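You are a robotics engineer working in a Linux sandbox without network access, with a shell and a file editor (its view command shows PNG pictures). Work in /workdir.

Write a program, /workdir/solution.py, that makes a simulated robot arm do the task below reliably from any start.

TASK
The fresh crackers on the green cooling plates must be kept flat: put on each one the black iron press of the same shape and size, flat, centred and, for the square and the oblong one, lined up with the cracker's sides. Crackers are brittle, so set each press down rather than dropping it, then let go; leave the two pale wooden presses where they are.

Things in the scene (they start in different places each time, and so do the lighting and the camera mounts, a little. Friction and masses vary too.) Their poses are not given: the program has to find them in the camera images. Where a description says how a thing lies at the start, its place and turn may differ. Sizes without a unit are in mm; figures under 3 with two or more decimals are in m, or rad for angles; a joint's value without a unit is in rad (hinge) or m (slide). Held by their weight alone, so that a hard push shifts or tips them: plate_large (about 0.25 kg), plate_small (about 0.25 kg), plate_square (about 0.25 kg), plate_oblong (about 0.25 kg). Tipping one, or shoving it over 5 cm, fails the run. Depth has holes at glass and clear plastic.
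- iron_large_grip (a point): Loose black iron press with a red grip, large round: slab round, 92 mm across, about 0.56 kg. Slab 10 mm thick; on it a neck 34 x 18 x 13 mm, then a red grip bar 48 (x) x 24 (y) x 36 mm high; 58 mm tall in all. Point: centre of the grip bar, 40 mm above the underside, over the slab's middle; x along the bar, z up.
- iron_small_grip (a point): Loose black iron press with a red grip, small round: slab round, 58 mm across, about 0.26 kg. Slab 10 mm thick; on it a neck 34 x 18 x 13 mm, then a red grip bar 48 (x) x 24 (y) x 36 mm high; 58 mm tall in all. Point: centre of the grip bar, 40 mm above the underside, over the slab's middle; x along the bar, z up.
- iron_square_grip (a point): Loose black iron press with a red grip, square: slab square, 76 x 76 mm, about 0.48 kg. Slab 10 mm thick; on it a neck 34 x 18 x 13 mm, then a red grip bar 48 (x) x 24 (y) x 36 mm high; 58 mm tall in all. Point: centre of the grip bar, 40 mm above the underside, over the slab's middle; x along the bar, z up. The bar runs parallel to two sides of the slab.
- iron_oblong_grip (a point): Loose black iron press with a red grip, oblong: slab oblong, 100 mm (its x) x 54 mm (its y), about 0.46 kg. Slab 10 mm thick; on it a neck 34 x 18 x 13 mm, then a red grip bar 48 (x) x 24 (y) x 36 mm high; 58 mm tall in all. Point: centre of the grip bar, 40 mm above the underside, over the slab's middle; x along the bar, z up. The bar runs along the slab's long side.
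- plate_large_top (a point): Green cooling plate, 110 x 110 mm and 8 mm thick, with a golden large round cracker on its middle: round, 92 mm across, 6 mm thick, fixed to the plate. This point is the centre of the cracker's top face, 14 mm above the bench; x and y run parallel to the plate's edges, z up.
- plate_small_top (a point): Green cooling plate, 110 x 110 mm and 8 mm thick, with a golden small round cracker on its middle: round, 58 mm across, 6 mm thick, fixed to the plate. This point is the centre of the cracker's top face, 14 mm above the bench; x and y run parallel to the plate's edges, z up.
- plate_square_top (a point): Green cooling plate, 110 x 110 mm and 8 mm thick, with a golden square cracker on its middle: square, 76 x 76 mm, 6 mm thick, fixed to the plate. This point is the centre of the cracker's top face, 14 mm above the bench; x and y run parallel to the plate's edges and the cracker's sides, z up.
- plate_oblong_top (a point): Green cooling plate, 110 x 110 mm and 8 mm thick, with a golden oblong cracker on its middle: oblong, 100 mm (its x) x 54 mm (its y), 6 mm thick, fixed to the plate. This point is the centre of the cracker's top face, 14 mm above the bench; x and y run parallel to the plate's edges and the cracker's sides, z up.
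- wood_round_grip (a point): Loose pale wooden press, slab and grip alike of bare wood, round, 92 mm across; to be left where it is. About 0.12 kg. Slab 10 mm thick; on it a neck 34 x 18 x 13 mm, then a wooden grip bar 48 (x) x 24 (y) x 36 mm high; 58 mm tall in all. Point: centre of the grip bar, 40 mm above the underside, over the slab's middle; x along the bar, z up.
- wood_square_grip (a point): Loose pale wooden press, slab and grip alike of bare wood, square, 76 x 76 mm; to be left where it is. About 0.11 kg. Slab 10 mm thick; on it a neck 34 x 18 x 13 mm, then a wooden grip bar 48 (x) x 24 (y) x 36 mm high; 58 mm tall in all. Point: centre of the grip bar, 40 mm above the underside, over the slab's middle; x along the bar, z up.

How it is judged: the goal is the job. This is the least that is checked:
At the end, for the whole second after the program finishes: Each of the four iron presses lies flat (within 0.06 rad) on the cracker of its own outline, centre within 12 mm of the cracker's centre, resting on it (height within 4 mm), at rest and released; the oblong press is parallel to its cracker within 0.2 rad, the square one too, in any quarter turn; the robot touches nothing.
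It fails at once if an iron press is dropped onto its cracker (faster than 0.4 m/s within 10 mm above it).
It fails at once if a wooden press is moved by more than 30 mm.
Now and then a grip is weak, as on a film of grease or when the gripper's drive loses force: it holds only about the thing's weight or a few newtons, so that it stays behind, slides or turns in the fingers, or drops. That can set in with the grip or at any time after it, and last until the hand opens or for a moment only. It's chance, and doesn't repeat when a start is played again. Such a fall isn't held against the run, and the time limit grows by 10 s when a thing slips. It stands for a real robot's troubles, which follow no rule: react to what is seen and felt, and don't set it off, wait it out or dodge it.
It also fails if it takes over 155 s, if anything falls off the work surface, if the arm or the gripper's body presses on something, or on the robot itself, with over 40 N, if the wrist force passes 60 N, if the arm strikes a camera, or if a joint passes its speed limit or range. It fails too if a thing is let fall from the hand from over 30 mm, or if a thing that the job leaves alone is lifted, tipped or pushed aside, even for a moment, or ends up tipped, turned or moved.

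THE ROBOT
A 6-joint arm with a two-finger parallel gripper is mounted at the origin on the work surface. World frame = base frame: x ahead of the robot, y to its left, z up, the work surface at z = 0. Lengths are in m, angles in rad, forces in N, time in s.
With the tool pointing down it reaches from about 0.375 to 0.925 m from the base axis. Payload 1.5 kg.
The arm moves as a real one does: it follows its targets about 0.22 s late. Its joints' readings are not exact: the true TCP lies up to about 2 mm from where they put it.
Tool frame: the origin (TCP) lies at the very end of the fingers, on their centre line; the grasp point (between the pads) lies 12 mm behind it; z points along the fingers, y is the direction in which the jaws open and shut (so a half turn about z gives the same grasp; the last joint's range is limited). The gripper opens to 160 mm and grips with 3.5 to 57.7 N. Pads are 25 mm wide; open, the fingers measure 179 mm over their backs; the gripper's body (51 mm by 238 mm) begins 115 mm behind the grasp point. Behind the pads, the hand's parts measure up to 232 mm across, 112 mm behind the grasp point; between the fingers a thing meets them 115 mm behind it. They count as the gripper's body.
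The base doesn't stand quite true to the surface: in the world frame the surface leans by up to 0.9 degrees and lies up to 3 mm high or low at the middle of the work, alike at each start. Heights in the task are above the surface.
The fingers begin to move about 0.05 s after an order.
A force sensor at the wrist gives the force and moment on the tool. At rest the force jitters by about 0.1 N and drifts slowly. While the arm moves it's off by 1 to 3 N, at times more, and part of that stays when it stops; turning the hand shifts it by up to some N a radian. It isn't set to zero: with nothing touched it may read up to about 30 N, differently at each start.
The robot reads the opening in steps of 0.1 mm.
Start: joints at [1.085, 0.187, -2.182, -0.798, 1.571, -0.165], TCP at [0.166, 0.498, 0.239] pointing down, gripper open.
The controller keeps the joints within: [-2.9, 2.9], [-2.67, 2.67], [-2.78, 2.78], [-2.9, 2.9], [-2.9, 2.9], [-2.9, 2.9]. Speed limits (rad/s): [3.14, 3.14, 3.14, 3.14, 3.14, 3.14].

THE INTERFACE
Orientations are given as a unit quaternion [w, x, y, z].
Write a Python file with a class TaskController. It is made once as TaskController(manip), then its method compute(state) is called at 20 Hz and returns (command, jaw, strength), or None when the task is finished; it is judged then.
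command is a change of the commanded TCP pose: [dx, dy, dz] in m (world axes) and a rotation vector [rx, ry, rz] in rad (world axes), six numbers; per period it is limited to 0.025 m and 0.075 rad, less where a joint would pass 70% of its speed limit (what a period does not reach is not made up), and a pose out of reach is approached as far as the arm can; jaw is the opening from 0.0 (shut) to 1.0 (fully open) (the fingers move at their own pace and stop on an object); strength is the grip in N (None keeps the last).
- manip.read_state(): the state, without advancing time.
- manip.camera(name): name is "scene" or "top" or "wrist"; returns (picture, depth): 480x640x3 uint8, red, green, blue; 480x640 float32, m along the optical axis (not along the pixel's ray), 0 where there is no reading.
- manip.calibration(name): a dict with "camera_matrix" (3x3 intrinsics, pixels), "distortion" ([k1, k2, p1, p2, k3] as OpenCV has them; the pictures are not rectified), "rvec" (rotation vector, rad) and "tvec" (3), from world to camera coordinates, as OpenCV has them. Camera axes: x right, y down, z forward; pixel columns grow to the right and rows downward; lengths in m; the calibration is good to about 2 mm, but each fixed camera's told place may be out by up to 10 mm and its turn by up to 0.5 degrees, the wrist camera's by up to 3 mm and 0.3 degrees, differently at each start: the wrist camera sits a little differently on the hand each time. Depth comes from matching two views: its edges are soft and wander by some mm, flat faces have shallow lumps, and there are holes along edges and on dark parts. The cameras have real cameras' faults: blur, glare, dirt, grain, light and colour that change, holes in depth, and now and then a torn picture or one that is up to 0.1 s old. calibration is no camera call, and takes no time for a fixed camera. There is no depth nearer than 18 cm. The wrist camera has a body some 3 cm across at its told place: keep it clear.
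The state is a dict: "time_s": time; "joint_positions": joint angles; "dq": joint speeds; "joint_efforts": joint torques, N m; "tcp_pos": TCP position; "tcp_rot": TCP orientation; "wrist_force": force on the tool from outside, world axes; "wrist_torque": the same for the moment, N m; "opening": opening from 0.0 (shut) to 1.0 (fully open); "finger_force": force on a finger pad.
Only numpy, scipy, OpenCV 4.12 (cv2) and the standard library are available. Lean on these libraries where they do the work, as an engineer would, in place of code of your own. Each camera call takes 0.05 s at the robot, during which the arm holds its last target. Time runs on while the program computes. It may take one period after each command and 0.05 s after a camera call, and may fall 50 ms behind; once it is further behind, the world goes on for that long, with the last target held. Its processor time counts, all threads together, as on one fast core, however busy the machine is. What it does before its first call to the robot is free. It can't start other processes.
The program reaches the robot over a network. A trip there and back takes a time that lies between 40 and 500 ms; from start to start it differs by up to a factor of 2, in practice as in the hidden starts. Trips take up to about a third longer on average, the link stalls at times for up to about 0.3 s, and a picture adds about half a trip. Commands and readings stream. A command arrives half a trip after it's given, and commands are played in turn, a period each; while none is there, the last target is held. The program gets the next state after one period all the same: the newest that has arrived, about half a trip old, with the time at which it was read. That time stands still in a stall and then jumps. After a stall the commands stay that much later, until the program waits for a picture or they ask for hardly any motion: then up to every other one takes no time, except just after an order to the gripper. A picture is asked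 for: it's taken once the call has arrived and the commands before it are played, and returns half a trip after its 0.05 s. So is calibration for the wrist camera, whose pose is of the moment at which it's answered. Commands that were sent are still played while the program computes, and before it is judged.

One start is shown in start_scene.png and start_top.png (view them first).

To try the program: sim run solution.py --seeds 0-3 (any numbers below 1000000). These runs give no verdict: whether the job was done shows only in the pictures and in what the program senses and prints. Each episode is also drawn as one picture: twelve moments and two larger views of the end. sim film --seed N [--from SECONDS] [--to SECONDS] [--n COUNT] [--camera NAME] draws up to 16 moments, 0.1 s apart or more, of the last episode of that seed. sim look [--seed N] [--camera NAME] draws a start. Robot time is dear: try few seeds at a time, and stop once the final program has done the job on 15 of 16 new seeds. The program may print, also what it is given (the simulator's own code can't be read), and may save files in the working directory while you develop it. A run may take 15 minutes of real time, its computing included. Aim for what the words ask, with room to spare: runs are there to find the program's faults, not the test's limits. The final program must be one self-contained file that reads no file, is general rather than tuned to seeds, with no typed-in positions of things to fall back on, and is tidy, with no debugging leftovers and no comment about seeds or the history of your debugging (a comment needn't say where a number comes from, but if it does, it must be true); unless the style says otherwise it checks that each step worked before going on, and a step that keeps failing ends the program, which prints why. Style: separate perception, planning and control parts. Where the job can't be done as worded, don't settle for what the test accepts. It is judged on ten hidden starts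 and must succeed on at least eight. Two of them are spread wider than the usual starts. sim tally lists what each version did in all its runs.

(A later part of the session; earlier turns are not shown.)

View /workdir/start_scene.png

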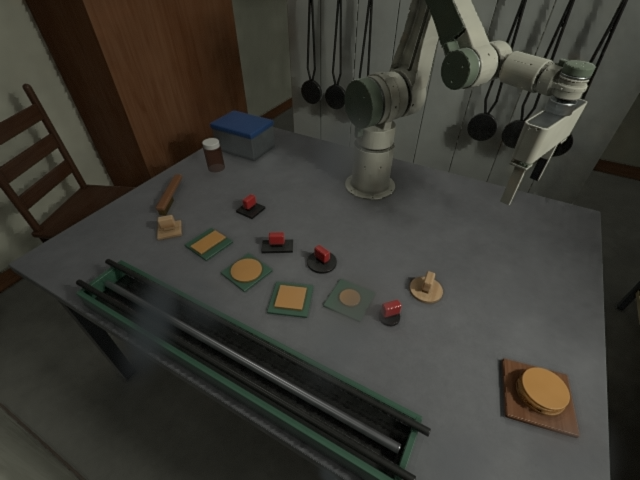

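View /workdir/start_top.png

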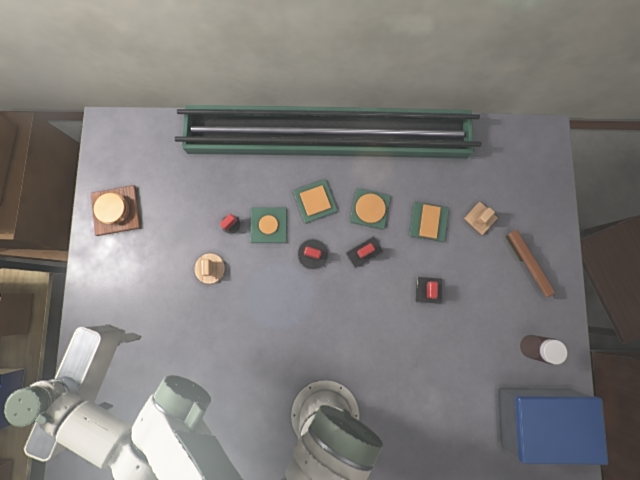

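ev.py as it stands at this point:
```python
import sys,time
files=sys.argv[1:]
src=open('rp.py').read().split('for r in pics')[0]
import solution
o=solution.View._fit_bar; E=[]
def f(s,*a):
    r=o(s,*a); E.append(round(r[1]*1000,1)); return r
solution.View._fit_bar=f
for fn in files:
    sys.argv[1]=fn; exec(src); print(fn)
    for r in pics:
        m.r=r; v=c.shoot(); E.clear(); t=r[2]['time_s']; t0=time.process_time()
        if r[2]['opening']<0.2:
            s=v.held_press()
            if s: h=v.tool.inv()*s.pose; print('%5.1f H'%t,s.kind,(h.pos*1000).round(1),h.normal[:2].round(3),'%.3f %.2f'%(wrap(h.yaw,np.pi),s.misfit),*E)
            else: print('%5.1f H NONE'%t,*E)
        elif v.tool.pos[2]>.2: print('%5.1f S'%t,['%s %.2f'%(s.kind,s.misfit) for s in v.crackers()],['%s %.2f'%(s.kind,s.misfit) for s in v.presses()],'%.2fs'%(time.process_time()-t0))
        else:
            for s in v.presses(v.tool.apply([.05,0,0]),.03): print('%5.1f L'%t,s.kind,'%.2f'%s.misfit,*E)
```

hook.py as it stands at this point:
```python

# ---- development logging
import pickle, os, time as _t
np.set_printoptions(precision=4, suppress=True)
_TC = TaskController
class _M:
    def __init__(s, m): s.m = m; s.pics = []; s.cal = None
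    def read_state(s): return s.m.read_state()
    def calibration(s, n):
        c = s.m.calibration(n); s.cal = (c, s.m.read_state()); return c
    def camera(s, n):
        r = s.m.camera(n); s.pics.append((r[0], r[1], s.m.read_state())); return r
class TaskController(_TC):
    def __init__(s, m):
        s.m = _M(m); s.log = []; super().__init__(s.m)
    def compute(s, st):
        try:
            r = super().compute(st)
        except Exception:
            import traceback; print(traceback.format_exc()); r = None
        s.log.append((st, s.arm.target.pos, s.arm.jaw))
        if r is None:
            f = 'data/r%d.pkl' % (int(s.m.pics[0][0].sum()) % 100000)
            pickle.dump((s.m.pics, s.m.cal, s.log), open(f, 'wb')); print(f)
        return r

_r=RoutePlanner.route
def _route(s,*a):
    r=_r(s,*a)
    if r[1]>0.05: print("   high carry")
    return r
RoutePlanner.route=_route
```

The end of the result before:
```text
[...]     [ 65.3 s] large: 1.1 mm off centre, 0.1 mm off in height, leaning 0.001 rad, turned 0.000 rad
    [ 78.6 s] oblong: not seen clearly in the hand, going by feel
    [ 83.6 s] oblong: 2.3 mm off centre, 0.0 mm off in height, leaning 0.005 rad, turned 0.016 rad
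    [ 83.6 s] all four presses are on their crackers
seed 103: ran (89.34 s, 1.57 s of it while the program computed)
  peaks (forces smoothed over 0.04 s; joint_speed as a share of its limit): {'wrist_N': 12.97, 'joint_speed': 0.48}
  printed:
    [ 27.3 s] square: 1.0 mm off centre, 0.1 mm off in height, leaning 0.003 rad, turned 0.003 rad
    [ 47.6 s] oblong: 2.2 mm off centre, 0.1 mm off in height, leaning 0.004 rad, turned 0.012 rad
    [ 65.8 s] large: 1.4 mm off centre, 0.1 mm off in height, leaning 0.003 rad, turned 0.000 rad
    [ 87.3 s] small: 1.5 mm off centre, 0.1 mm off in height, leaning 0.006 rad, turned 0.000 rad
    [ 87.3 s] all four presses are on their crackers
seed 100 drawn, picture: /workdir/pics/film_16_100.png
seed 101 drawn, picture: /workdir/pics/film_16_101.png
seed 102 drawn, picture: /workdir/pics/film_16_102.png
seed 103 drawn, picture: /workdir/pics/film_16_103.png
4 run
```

```bash
cd /workdir; sed -i 's/pickle.dump((s.m.pics,/pickle.dump((s.m.pics[:24],/' hook.py; cat solution.py hook.py > dev.py; sim run dev.py --seeds 101; cat > off.py <<'E'
import sys
files=sys.argv[1:]
src=open('rp.py').read().split('for r in pics')[0]
for fn in files:
    sys.argv[1]=fn; exec(src); print(fn); C={}
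    for r in pics:
        m.r=r; v=c.shoot(); t=r[2]['time_s']; T=lambda d:(v.tool.rot.inv().apply(d)[:2]*1000).round(1)
        if r[2]['opening']<0.2:
            s=v.held_press(); H=s and T(s.pose.pos-v.tool.pos); continue
        if v.tool.pos[2]>.2: continue
        q=v.tool.apply([.05,0,0])
        for s in v.crackers():
            if flat_distance(s.pose.pos,q)<.03: p=v.plate(s.pose); C[s.kind]=(s.pose,p and T(p.pos-s.pose.pos))
        for s in v.presses(q,.03):
            if s.kind in C and flat_distance(s.pose.pos,C[s.kind][0].pos)<.03:
                k=C[s.kind][0]; p=v.plate(k); print('%.1f'%t,s.kind,'held',H,'press',T(s.pose.pos-k.pos),'top',T(s.pose.apply(BAR_TOP*UP)-k.apply(BAR_TOP*UP)),'plate',p and T(p.pos-k.pos),'plate before',C[s.kind][1])
E
python3 off.py data/r*.pkl old/r15400.pkl old/r11855.pkl old/r1882.pkl
```

```text
seed 101: ran (84.95 s, 1.3 s of it while the program computed)
  peaks (forces smoothed over 0.04 s; joint_speed as a share of its limit): {'wrist_N': 12.63, 'joint_speed': 0.43}
  printed:
    [ 25.4 s] small: 2.9 mm off centre, 0.0 mm off in height, leaning 0.002 rad, turned 0.000 rad
    [ 44.6 s] oblong: 0.7 mm off centre, 0.1 mm off in height, leaning 0.003 rad, turned 0.015 rad
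    [ 61.7 s] square: 1.7 mm off centre, 0.2 mm off in height, leaning 0.003 rad, turned 0.005 rad
    [ 82.9 s] large: 2.5 mm off centre, 0.1 mm off in height, leaning 0.002 rad, turned 0.000 rad
    [ 82.9 s] all four presses are on their crackers
    data/r42563.pkl
seed 101 drawn, picture: /workdir/pics/film_17_101.png
1 run
data/r42563.pkl
25.7 small held [-0.7 -1.1] press [ 2.8 -1.2] top [ 2.6 -1.2] plate [0.4 0.5] plate before [0.1 0.3]
45.0 oblong held [ 0.4 -1. ] press [1.2 0.3] top [1.1 0.2] plate [0.5 0.2] plate before [0.4 0.3]
62.0 square held [-0.1 -1. ] press [ 1.6 -0.4] top [ 1.7 -0.5] plate [0.3 0.8] plate before [0.6 0.5]
83.3 large held [-0.2 -0.6] press [-1.1 -1.7] top [-1.  -1.8] plate [0.1 0.4] plate before [0.4 0.4]
old/r15400.pkl
23.5 square held [ 1.2 -0.8] press [1.9 2.1] top [1.9 2.2] plate [-0.3  0.6] plate before [0.3 0.6]
41.5 large held [-0.7 -0.2] press [1.1 0. ] top [1.  0.1] plate [-0.2 -0.3] plate before [ 0.1 -0.2]
58.4 small held [-0.9 -2. ] press [2.  2.5] top [2.5 2.4] plate [-0.3 -0.1] plate before [-0.2 -0.1]
76.2 oblong held [ 0.4 -0.7] press [2.  1.2] top [1.8 1.1] plate [1.1 0.3] plate before [0.9 0.3]
77.6 oblong held [ 0.4 -0.7] press [1.9 1. ] top [1.9 1.2] plate [0.9 0.3] plate before [0.9 0.3]
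89.3 oblong held [ 0.4 -0.6] press [3.  0.3] top [3.  0.7] plate [0.7 0.4] plate before [0.9 0.3]
90.8 oblong held [ 0.4 -0.6] press [2.9 0.5] top [3.  0.6] plate [0.7 0.5] plate before [0.9 0.3]
old/r11855.pkl
30.7 oblong held [-0.1 -0.6] press [0.6 0.8] top [0.5 0.6] plate [-0.6  0.4] plate before [-0.2  0.3]
49.3 square held [-0.5  0. ] press [ 1.5 -1.3] top [ 1.3 -1.3] plate [0.4 0.2] plate before [-0.2  0.3]
68.3 large held [-0.8  0.4] press [ 0.4 -1.4] top [ 0.5 -1.3] plate [ 0.4 -0.4] plate before [ 0.4 -0.3]
86.0 small held [-0.7 -0.1] press [ 1.2 -1.9] top [ 2.1 -2.2] plate [0.2 0.5] plate before [0.3 0.4]
old/r1882.pkl
25.9 small held [-0.1 -1.6] press [ 1.3 -1.7] top [ 1.2 -1.8] plate [0.8 0.4] plate before [0.7 0.2]
44.4 oblong held [ 0.5 -1.9] press [-0.3  0.1] top [-0.4  0.1] plate [-0.   0.4] plate before [-0.2  0.3]
61.4 large held [ 1.2 -1.7] press [ 0.2 -1.9] top [-0.  -1.9] plate [0.2 0.4] plate before [0.1 0.2]
81.5 square held [ 1.  -1.6] press [-0.7  0.6] top [-0.6  0.6] plate [-0.3  0.2] plate before [-0.1  0.1]
```

```bash
cd /workdir; sim run solution.py --seeds 104-109 | grep -v drawn
```

```text
seed 104: ran (86.17 s, 1.9 s of it while the program computed)
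  peaks (forces smoothed over 0.04 s; joint_speed as a share of its limit): {'wrist_N': 10.53, 'joint_speed': 0.33}
  printed:
    [ 26.9 s] oblong: 1.2 mm off centre, 0.2 mm off in height, leaning 0.005 rad, turned 0.003 rad
    [ 46.2 s] large: 1.5 mm off centre, 0.2 mm off in height, leaning 0.001 rad, turned 0.000 rad
    [ 66.7 s] small: 3.8 mm off centre, 0.2 mm off in height, leaning 0.010 rad, turned 0.000 rad
    [ 84.3 s] square: 2.2 mm off centre, 0.2 mm off in height, leaning 0.001 rad, turned 0.009 rad
    [ 84.3 s] all four presses are on their crackers
seed 105: ran (89.48 s, 1.47 s of it while the program computed)
  peaks (forces smoothed over 0.04 s; joint_speed as a share of its limit): {'wrist_N': 11.1, 'joint_speed': 0.41}
  printed:
    [ 26.7 s] oblong: 2.2 mm off centre, 0.0 mm off in height, leaning 0.006 rad, turned 0.010 rad
    [ 46.2 s] small: 1.5 mm off centre, 0.1 mm off in height, leaning 0.014 rad, turned 0.000 rad
    [ 68.2 s] large: 2.8 mm off centre, 0.0 mm off in height, leaning 0.003 rad, turned 0.000 rad
    [ 87.6 s] square: 1.7 mm off centre, 0.2 mm off in height, leaning 0.003 rad, turned 0.013 rad
    [ 87.6 s] all four presses are on their crackers
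seed 106: ran (86.5 s, 1.54 s of it while the program computed)
  peaks (forces smoothed over 0.04 s; joint_speed as a share of its limit): {'wrist_N': 14.7, 'joint_speed': 0.53}
  printed:
    [ 28.2 s] square: 0.7 mm off centre, 0.2 mm off in height, leaning 0.003 rad, turned 0.009 rad
    [ 46.4 s] large: 2.0 mm off centre, 0.2 mm off in height, leaning 0.002 rad, turned 0.000 rad
    [ 63.7 s] small: 2.8 mm off centre, 0.4 mm off in height, leaning 0.013 rad, turned 0.000 rad
    [ 84.7 s] oblong: 1.1 mm off centre, 0.2 mm off in height, leaning 0.007 rad, turned 0.012 rad
    [ 84.7 s] all four presses are on their crackers
seed 107: ran (89.23 s, 1.44 s of it while the program computed)
  peaks (forces smoothed over 0.04 s; joint_speed as a share of its limit): {'wrist_N': 12.92, 'joint_speed': 0.43}
  printed:
    [ 25.9 s] oblong: 2.2 mm off centre, 0.1 mm off in height, leaning 0.002 rad, turned 0.005 rad
    [ 47.6 s] square: 0.4 mm off centre, 0.2 mm off in height, leaning 0.001 rad, turned 0.022 rad
    [ 68.1 s] small: 4.1 mm off centre, 0.2 mm off in height, leaning 0.010 rad, turned 0.000 rad
    [ 87.2 s] large: 1.6 mm off centre, 0.0 mm off in height, leaning 0.002 rad, turned 0.000 rad
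    [ 87.2 s] all four presses are on their crackers
seed 108: ran (101.02 s, 1.34 s of it while the program computed)
  peaks (forces smoothed over 0.04 s; joint_speed as a share of its limit): {'wrist_N': 10.97, 'joint_speed': 0.43}
  printed:
    [ 18.1 s] small: the press slipped out of the fingers
    [ 34.7 s] small: 2.9 mm off centre, 0.1 mm off in height, leaning 0.011 rad, turned 0.000 rad
    [ 52.6 s] oblong: 1.8 mm off centre, 0.2 mm off in height, leaning 0.008 rad, turned 0.008 rad
    [ 62.9 s] large: the press slipped out of the fingers
    [ 78.3 s] large: 2.5 mm off centre, 0.2 mm off in height, leaning 0.004 rad, turned 0.000 rad
    [ 99.1 s] square: 1.7 mm off centre, 0.3 mm off in height, leaning 0.001 rad, turned 0.011 rad
    [ 99.1 s] all four presses are on their crackers
seed 109: ran (96.4 s, 1.83 s of it while the program computed)
  peaks (forces smoothed over 0.04 s; joint_speed as a share of its limit): {'wrist_N': 16.8, 'joint_speed': 0.48}
  printed:
    [ 27.0 s] large: 1.4 mm off centre, 0.4 mm off in height, leaning 0.002 rad, turned 0.000 rad
    [ 49.2 s] oblong: 0.5 mm off centre, 0.3 mm off in height, leaning 0.001 rad, turned 0.002 rad
    [ 68.9 s] small: 1.8 mm off centre, 0.2 mm off in height, leaning 0.005 rad, turned 0.000 rad
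    [ 94.5 s] square: 2.2 mm off centre, 0.3 mm off in height, leaning 0.004 rad, turned 0.009 rad
    [ 94.5 s] all four presses are on their crackers
6 run
```

```bash
cd /workdir; sim run solution.py --seeds 110-115 | grep -v drawn; sim tally; for i in $(seq 100 115); do sim look --seed $i --camera top; done > looks.txt; cat > end.py <<'E'
import cv2,glob,os,numpy as np
L=[l.split()[-1] for l in open('looks.txt')]; rows=[]
for i,l in zip(range(100,116),L):
    f=sorted(glob.glob(f'pics/film_*_{i}.png'),key=os.path.getmtime)[0]
    e=cv2.imread(f)[675:,600:]; s=cv2.resize(cv2.imread(l),(600,450))
    r=cv2.resize(np.hstack([s[135:315,90:510],e[135:315,90:510]]),None,fx=1.4,fy=1.2,interpolation=cv2.INTER_CUBIC)
    cv2.putText(r,str(i),(3,16),0,.6,(0,255,255),2); rows.append(r)
cv2.imwrite('a.png',np.vstack(rows[:8])); cv2.imwrite('b.png',np.vstack(rows[8:]))
E
python3 end.py
```

View /workdir/a.png

View /workdir/b.png

```text
seed 110: ran (97.82 s, 1.46 s of it while the program computed)
  peaks (forces smoothed over 0.04 s; joint_speed as a share of its limit): {'wrist_N': 14.61, 'joint_speed': 0.5}
  printed:
    [ 18.2 s] oblong: the press slipped out of the fingers
    [ 34.5 s] oblong: 1.6 mm off centre, 0.1 mm off in height, leaning 0.007 rad, turned 0.006 rad
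    [ 55.3 s] large: 0.8 mm off centre, 0.2 mm off in height, leaning 0.002 rad, turned 0.000 rad
    [ 74.4 s] small: 1.5 mm off centre, 0.1 mm off in height, leaning 0.007 rad, turned 0.000 rad
    [ 95.9 s] square: 2.0 mm off centre, 0.1 mm off in height, leaning 0.003 rad, turned 0.017 rad
    [ 95.9 s] all four presses are on their crackers
seed 111: ran (84.46 s, 1.45 s of it while the program computed)
  peaks (forces smoothed over 0.04 s; joint_speed as a share of its limit): {'wrist_N': 10.21, 'joint_speed': 0.48}
  printed:
    [ 25.4 s] large: 0.5 mm off centre, 0.1 mm off in height, leaning 0.001 rad, turned 0.000 rad
    [ 44.8 s] oblong: 1.7 mm off centre, 0.0 mm off in height, leaning 0.001 rad, turned 0.018 rad
    [ 61.9 s] square: 2.1 mm off centre, 0.2 mm off in height, leaning 0.005 rad, turned 0.018 rad
    [ 82.7 s] small: 3.9 mm off centre, 0.0 mm off in height, leaning 0.017 rad, turned 0.000 rad
    [ 82.7 s] all four presses are on their crackers
seed 112: ran (90.02 s, 1.52 s of it while the program computed)
  peaks (forces smoothed over 0.04 s; joint_speed as a share of its limit): {'wrist_N': 11.28, 'joint_speed': 0.47}
  printed:
    [ 25.8 s] large: 1.6 mm off centre, 0.2 mm off in height, leaning 0.003 rad, turned 0.000 rad
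    [ 42.7 s] small: 0.8 mm off centre, 0.3 mm off in height, leaning 0.010 rad, turned 0.000 rad
    [ 62.5 s] oblong: 0.4 mm off centre, 0.1 mm off in height, leaning 0.004 rad, turned 0.007 rad
    [ 72.5 s] square: the press slipped out of the fingers
    [ 88.2 s] square: 3.4 mm off centre, 0.1 mm off in height, leaning 0.002 rad, turned 0.011 rad
    [ 88.2 s] all four presses are on their crackers
seed 113: ran (81.58 s, 1.38 s of it while the program computed)
  peaks (forces smoothed over 0.04 s; joint_speed as a share of its limit): {'wrist_N': 10.46, 'joint_speed': 0.43}
  printed:
    [ 26.7 s] square: 1.6 mm off centre, 0.1 mm off in height, leaning 0.006 rad, turned 0.006 rad
    [ 45.3 s] small: 2.3 mm off centre, 0.1 mm off in height, leaning 0.013 rad, turned 0.000 rad
    [ 62.5 s] large: 2.1 mm off centre, 0.0 mm off in height, leaning 0.001 rad, turned 0.000 rad
    [ 79.8 s] oblong: 2.3 mm off centre, 0.3 mm off in height, leaning 0.005 rad, turned 0.014 rad
    [ 79.8 s] all four presses are on their crackers
seed 114: ran (85.68 s, 1.69 s of it while the program computed)
  peaks (forces smoothed over 0.04 s; joint_speed as a share of its limit): {'wrist_N': 10.12, 'joint_speed': 0.46}
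  printed:
    [ 27.3 s] small: 2.1 mm off centre, 0.3 mm off in height, leaning 0.004 rad, turned 0.000 rad
    [ 44.8 s] large: 1.4 mm off centre, 0.3 mm off in height, leaning 0.002 rad, turned 0.000 rad
    [ 64.5 s] oblong: 1.6 mm off centre, 0.0 mm off in height, leaning 0.001 rad, turned 0.013 rad
    [ 83.9 s] square: 2.1 mm off centre, 0.1 mm off in height, leaning 0.004 rad, turned 0.013 rad
    [ 83.9 s] all four presses are on their crackers
seed 115: ran (84.81 s, 1.51 s of it while the program computed)
  peaks (forces smoothed over 0.04 s; joint_speed as a share of its limit): {'wrist_N': 12.1, 'joint_speed': 0.41}
  printed:
    [ 28.5 s] large: 1.9 mm off centre, 0.1 mm off in height, leaning 0.001 rad, turned 0.000 rad
    [ 47.6 s] oblong: 2.5 mm off centre, 0.2 mm off in height, leaning 0.008 rad, turned 0.016 rad
    [ 65.7 s] small: 4.8 mm off centre, 0.0 mm off in height, leaning 0.007 rad, turned 0.000 rad
    [ 82.9 s] square: 1.5 mm off centre, 0.1 mm off in height, leaning 0.003 rad, turned 0.006 rad
    [ 82.9 s] all four presses are on their crackers
6 run
version 1, probe.py: 1 runs, on seeds 0; peak wrist force 2 N, highest fall 0 mm, largest shift of a thing to be left alone 0 mm
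version 2, dev.py: 1 runs, on seeds 0; peak wrist force 13 N, highest fall 0 mm, largest shift of a thing to be left alone 0 mm
version 3, dev.py: 3 runs, on seeds 1-3; peak wrist force 12 N, highest fall 0 mm, largest shift of a thing to be left alone 0 mm
version 4, dev.py: 5 runs, on seeds 1,4-7; peak wrist force 14 N, highest fall 0 mm, largest shift of a thing to be left alone 0 mm
version 5, dev_drop.py: 2 runs, on seeds 8-9; peak wrist force 12 N, highest fall 12 mm, largest shift of a thing to be left alone 0 mm
version 6, solution.py as it stands: 16 runs, on seeds 100-115; peak wrist force 17 N, highest fall 0 mm, largest shift of a thing to be left alone 0 mm
version 7, dev.py: 1 runs, on seeds 101; peak wrist force 13 N, highest fall 0 mm, largest shift of a thing to be left alone 0 mm
```

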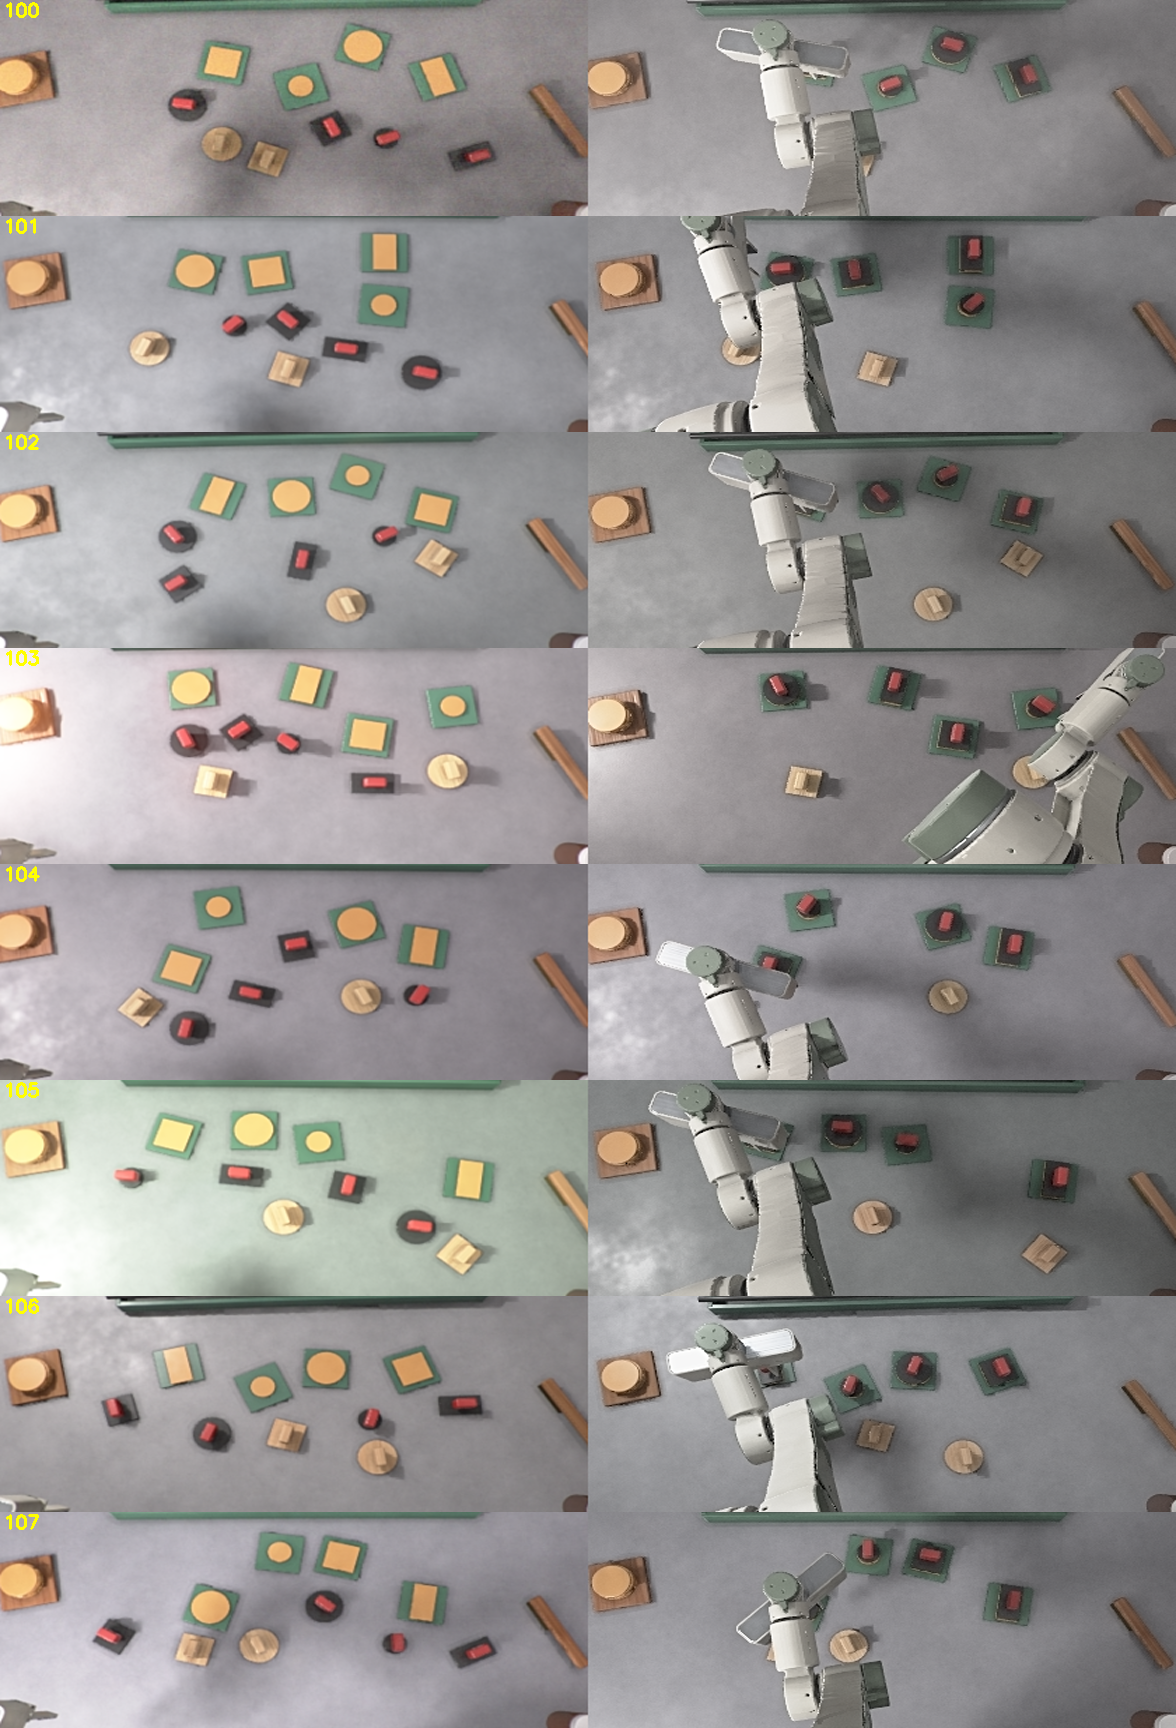

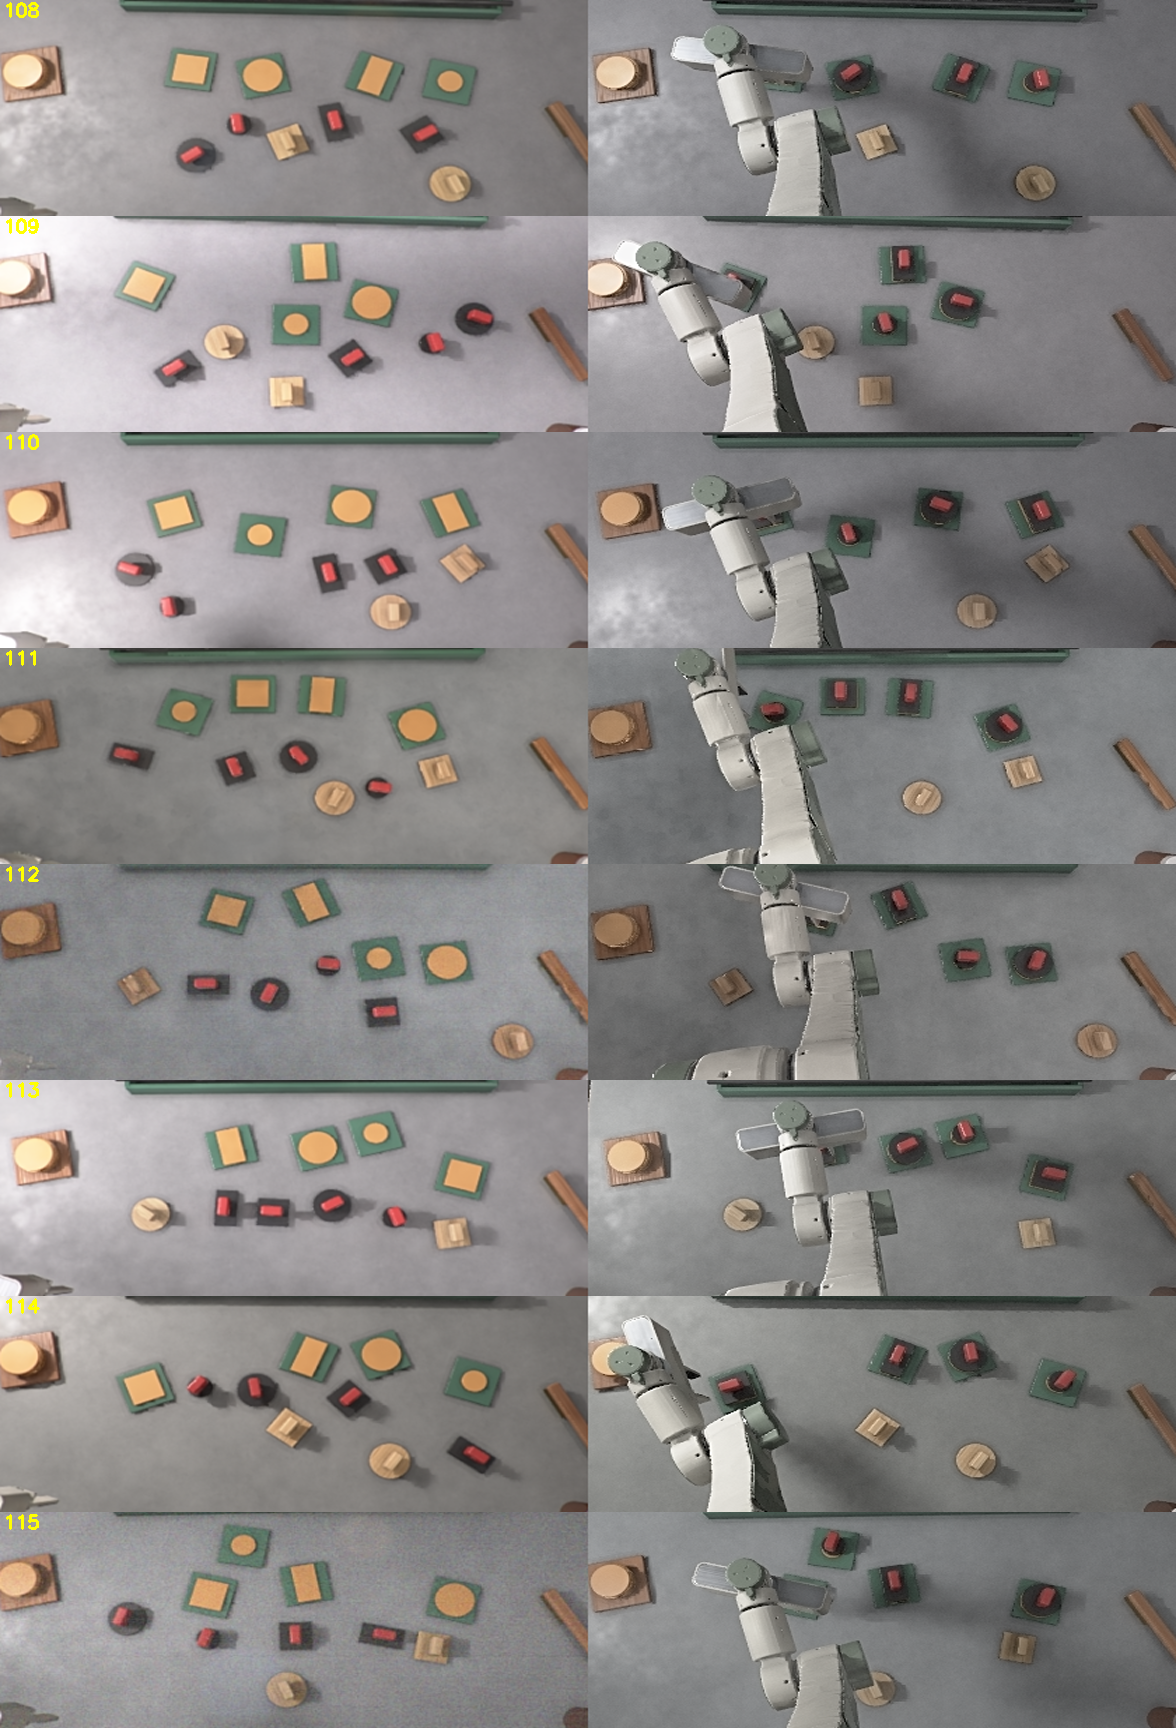

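```bash
cd /workdir; grep -nE "print\(|pickle|seed|debug|^import|^from" solution.py; wc -l solution.py; rm -rf data old __pycache__ a.png b.png c.png ev.txt looks.txt probe.py v.py perc.py t1.py head.py tail.py hook.py dev.py dev_drop.py inj.py lg.py rp.py cl.py mk.py ed.py ev.py off.py end.py; ls; sim tally | grep stands
```

```text
8:from dataclasses import dataclass
10:import cv2
11:import numpy as np
12:from scipy import ndimage, optimize, sparse
13:from scipy.sparse.csgraph import dijkstra
14:from scipy.spatial.transform import Rotation
746:        print(f"[{self.arm.state['time_s']:5.1f} s] {text}")
940 solution.py
pics
solution.py
start_scene.png
start_top.png
version 6, solution.py as it stands: 16 runs, on seeds 100-115; peak wrist force 17 N, highest fall 0 mm, largest shift of a thing to be left alone 0 mm
```

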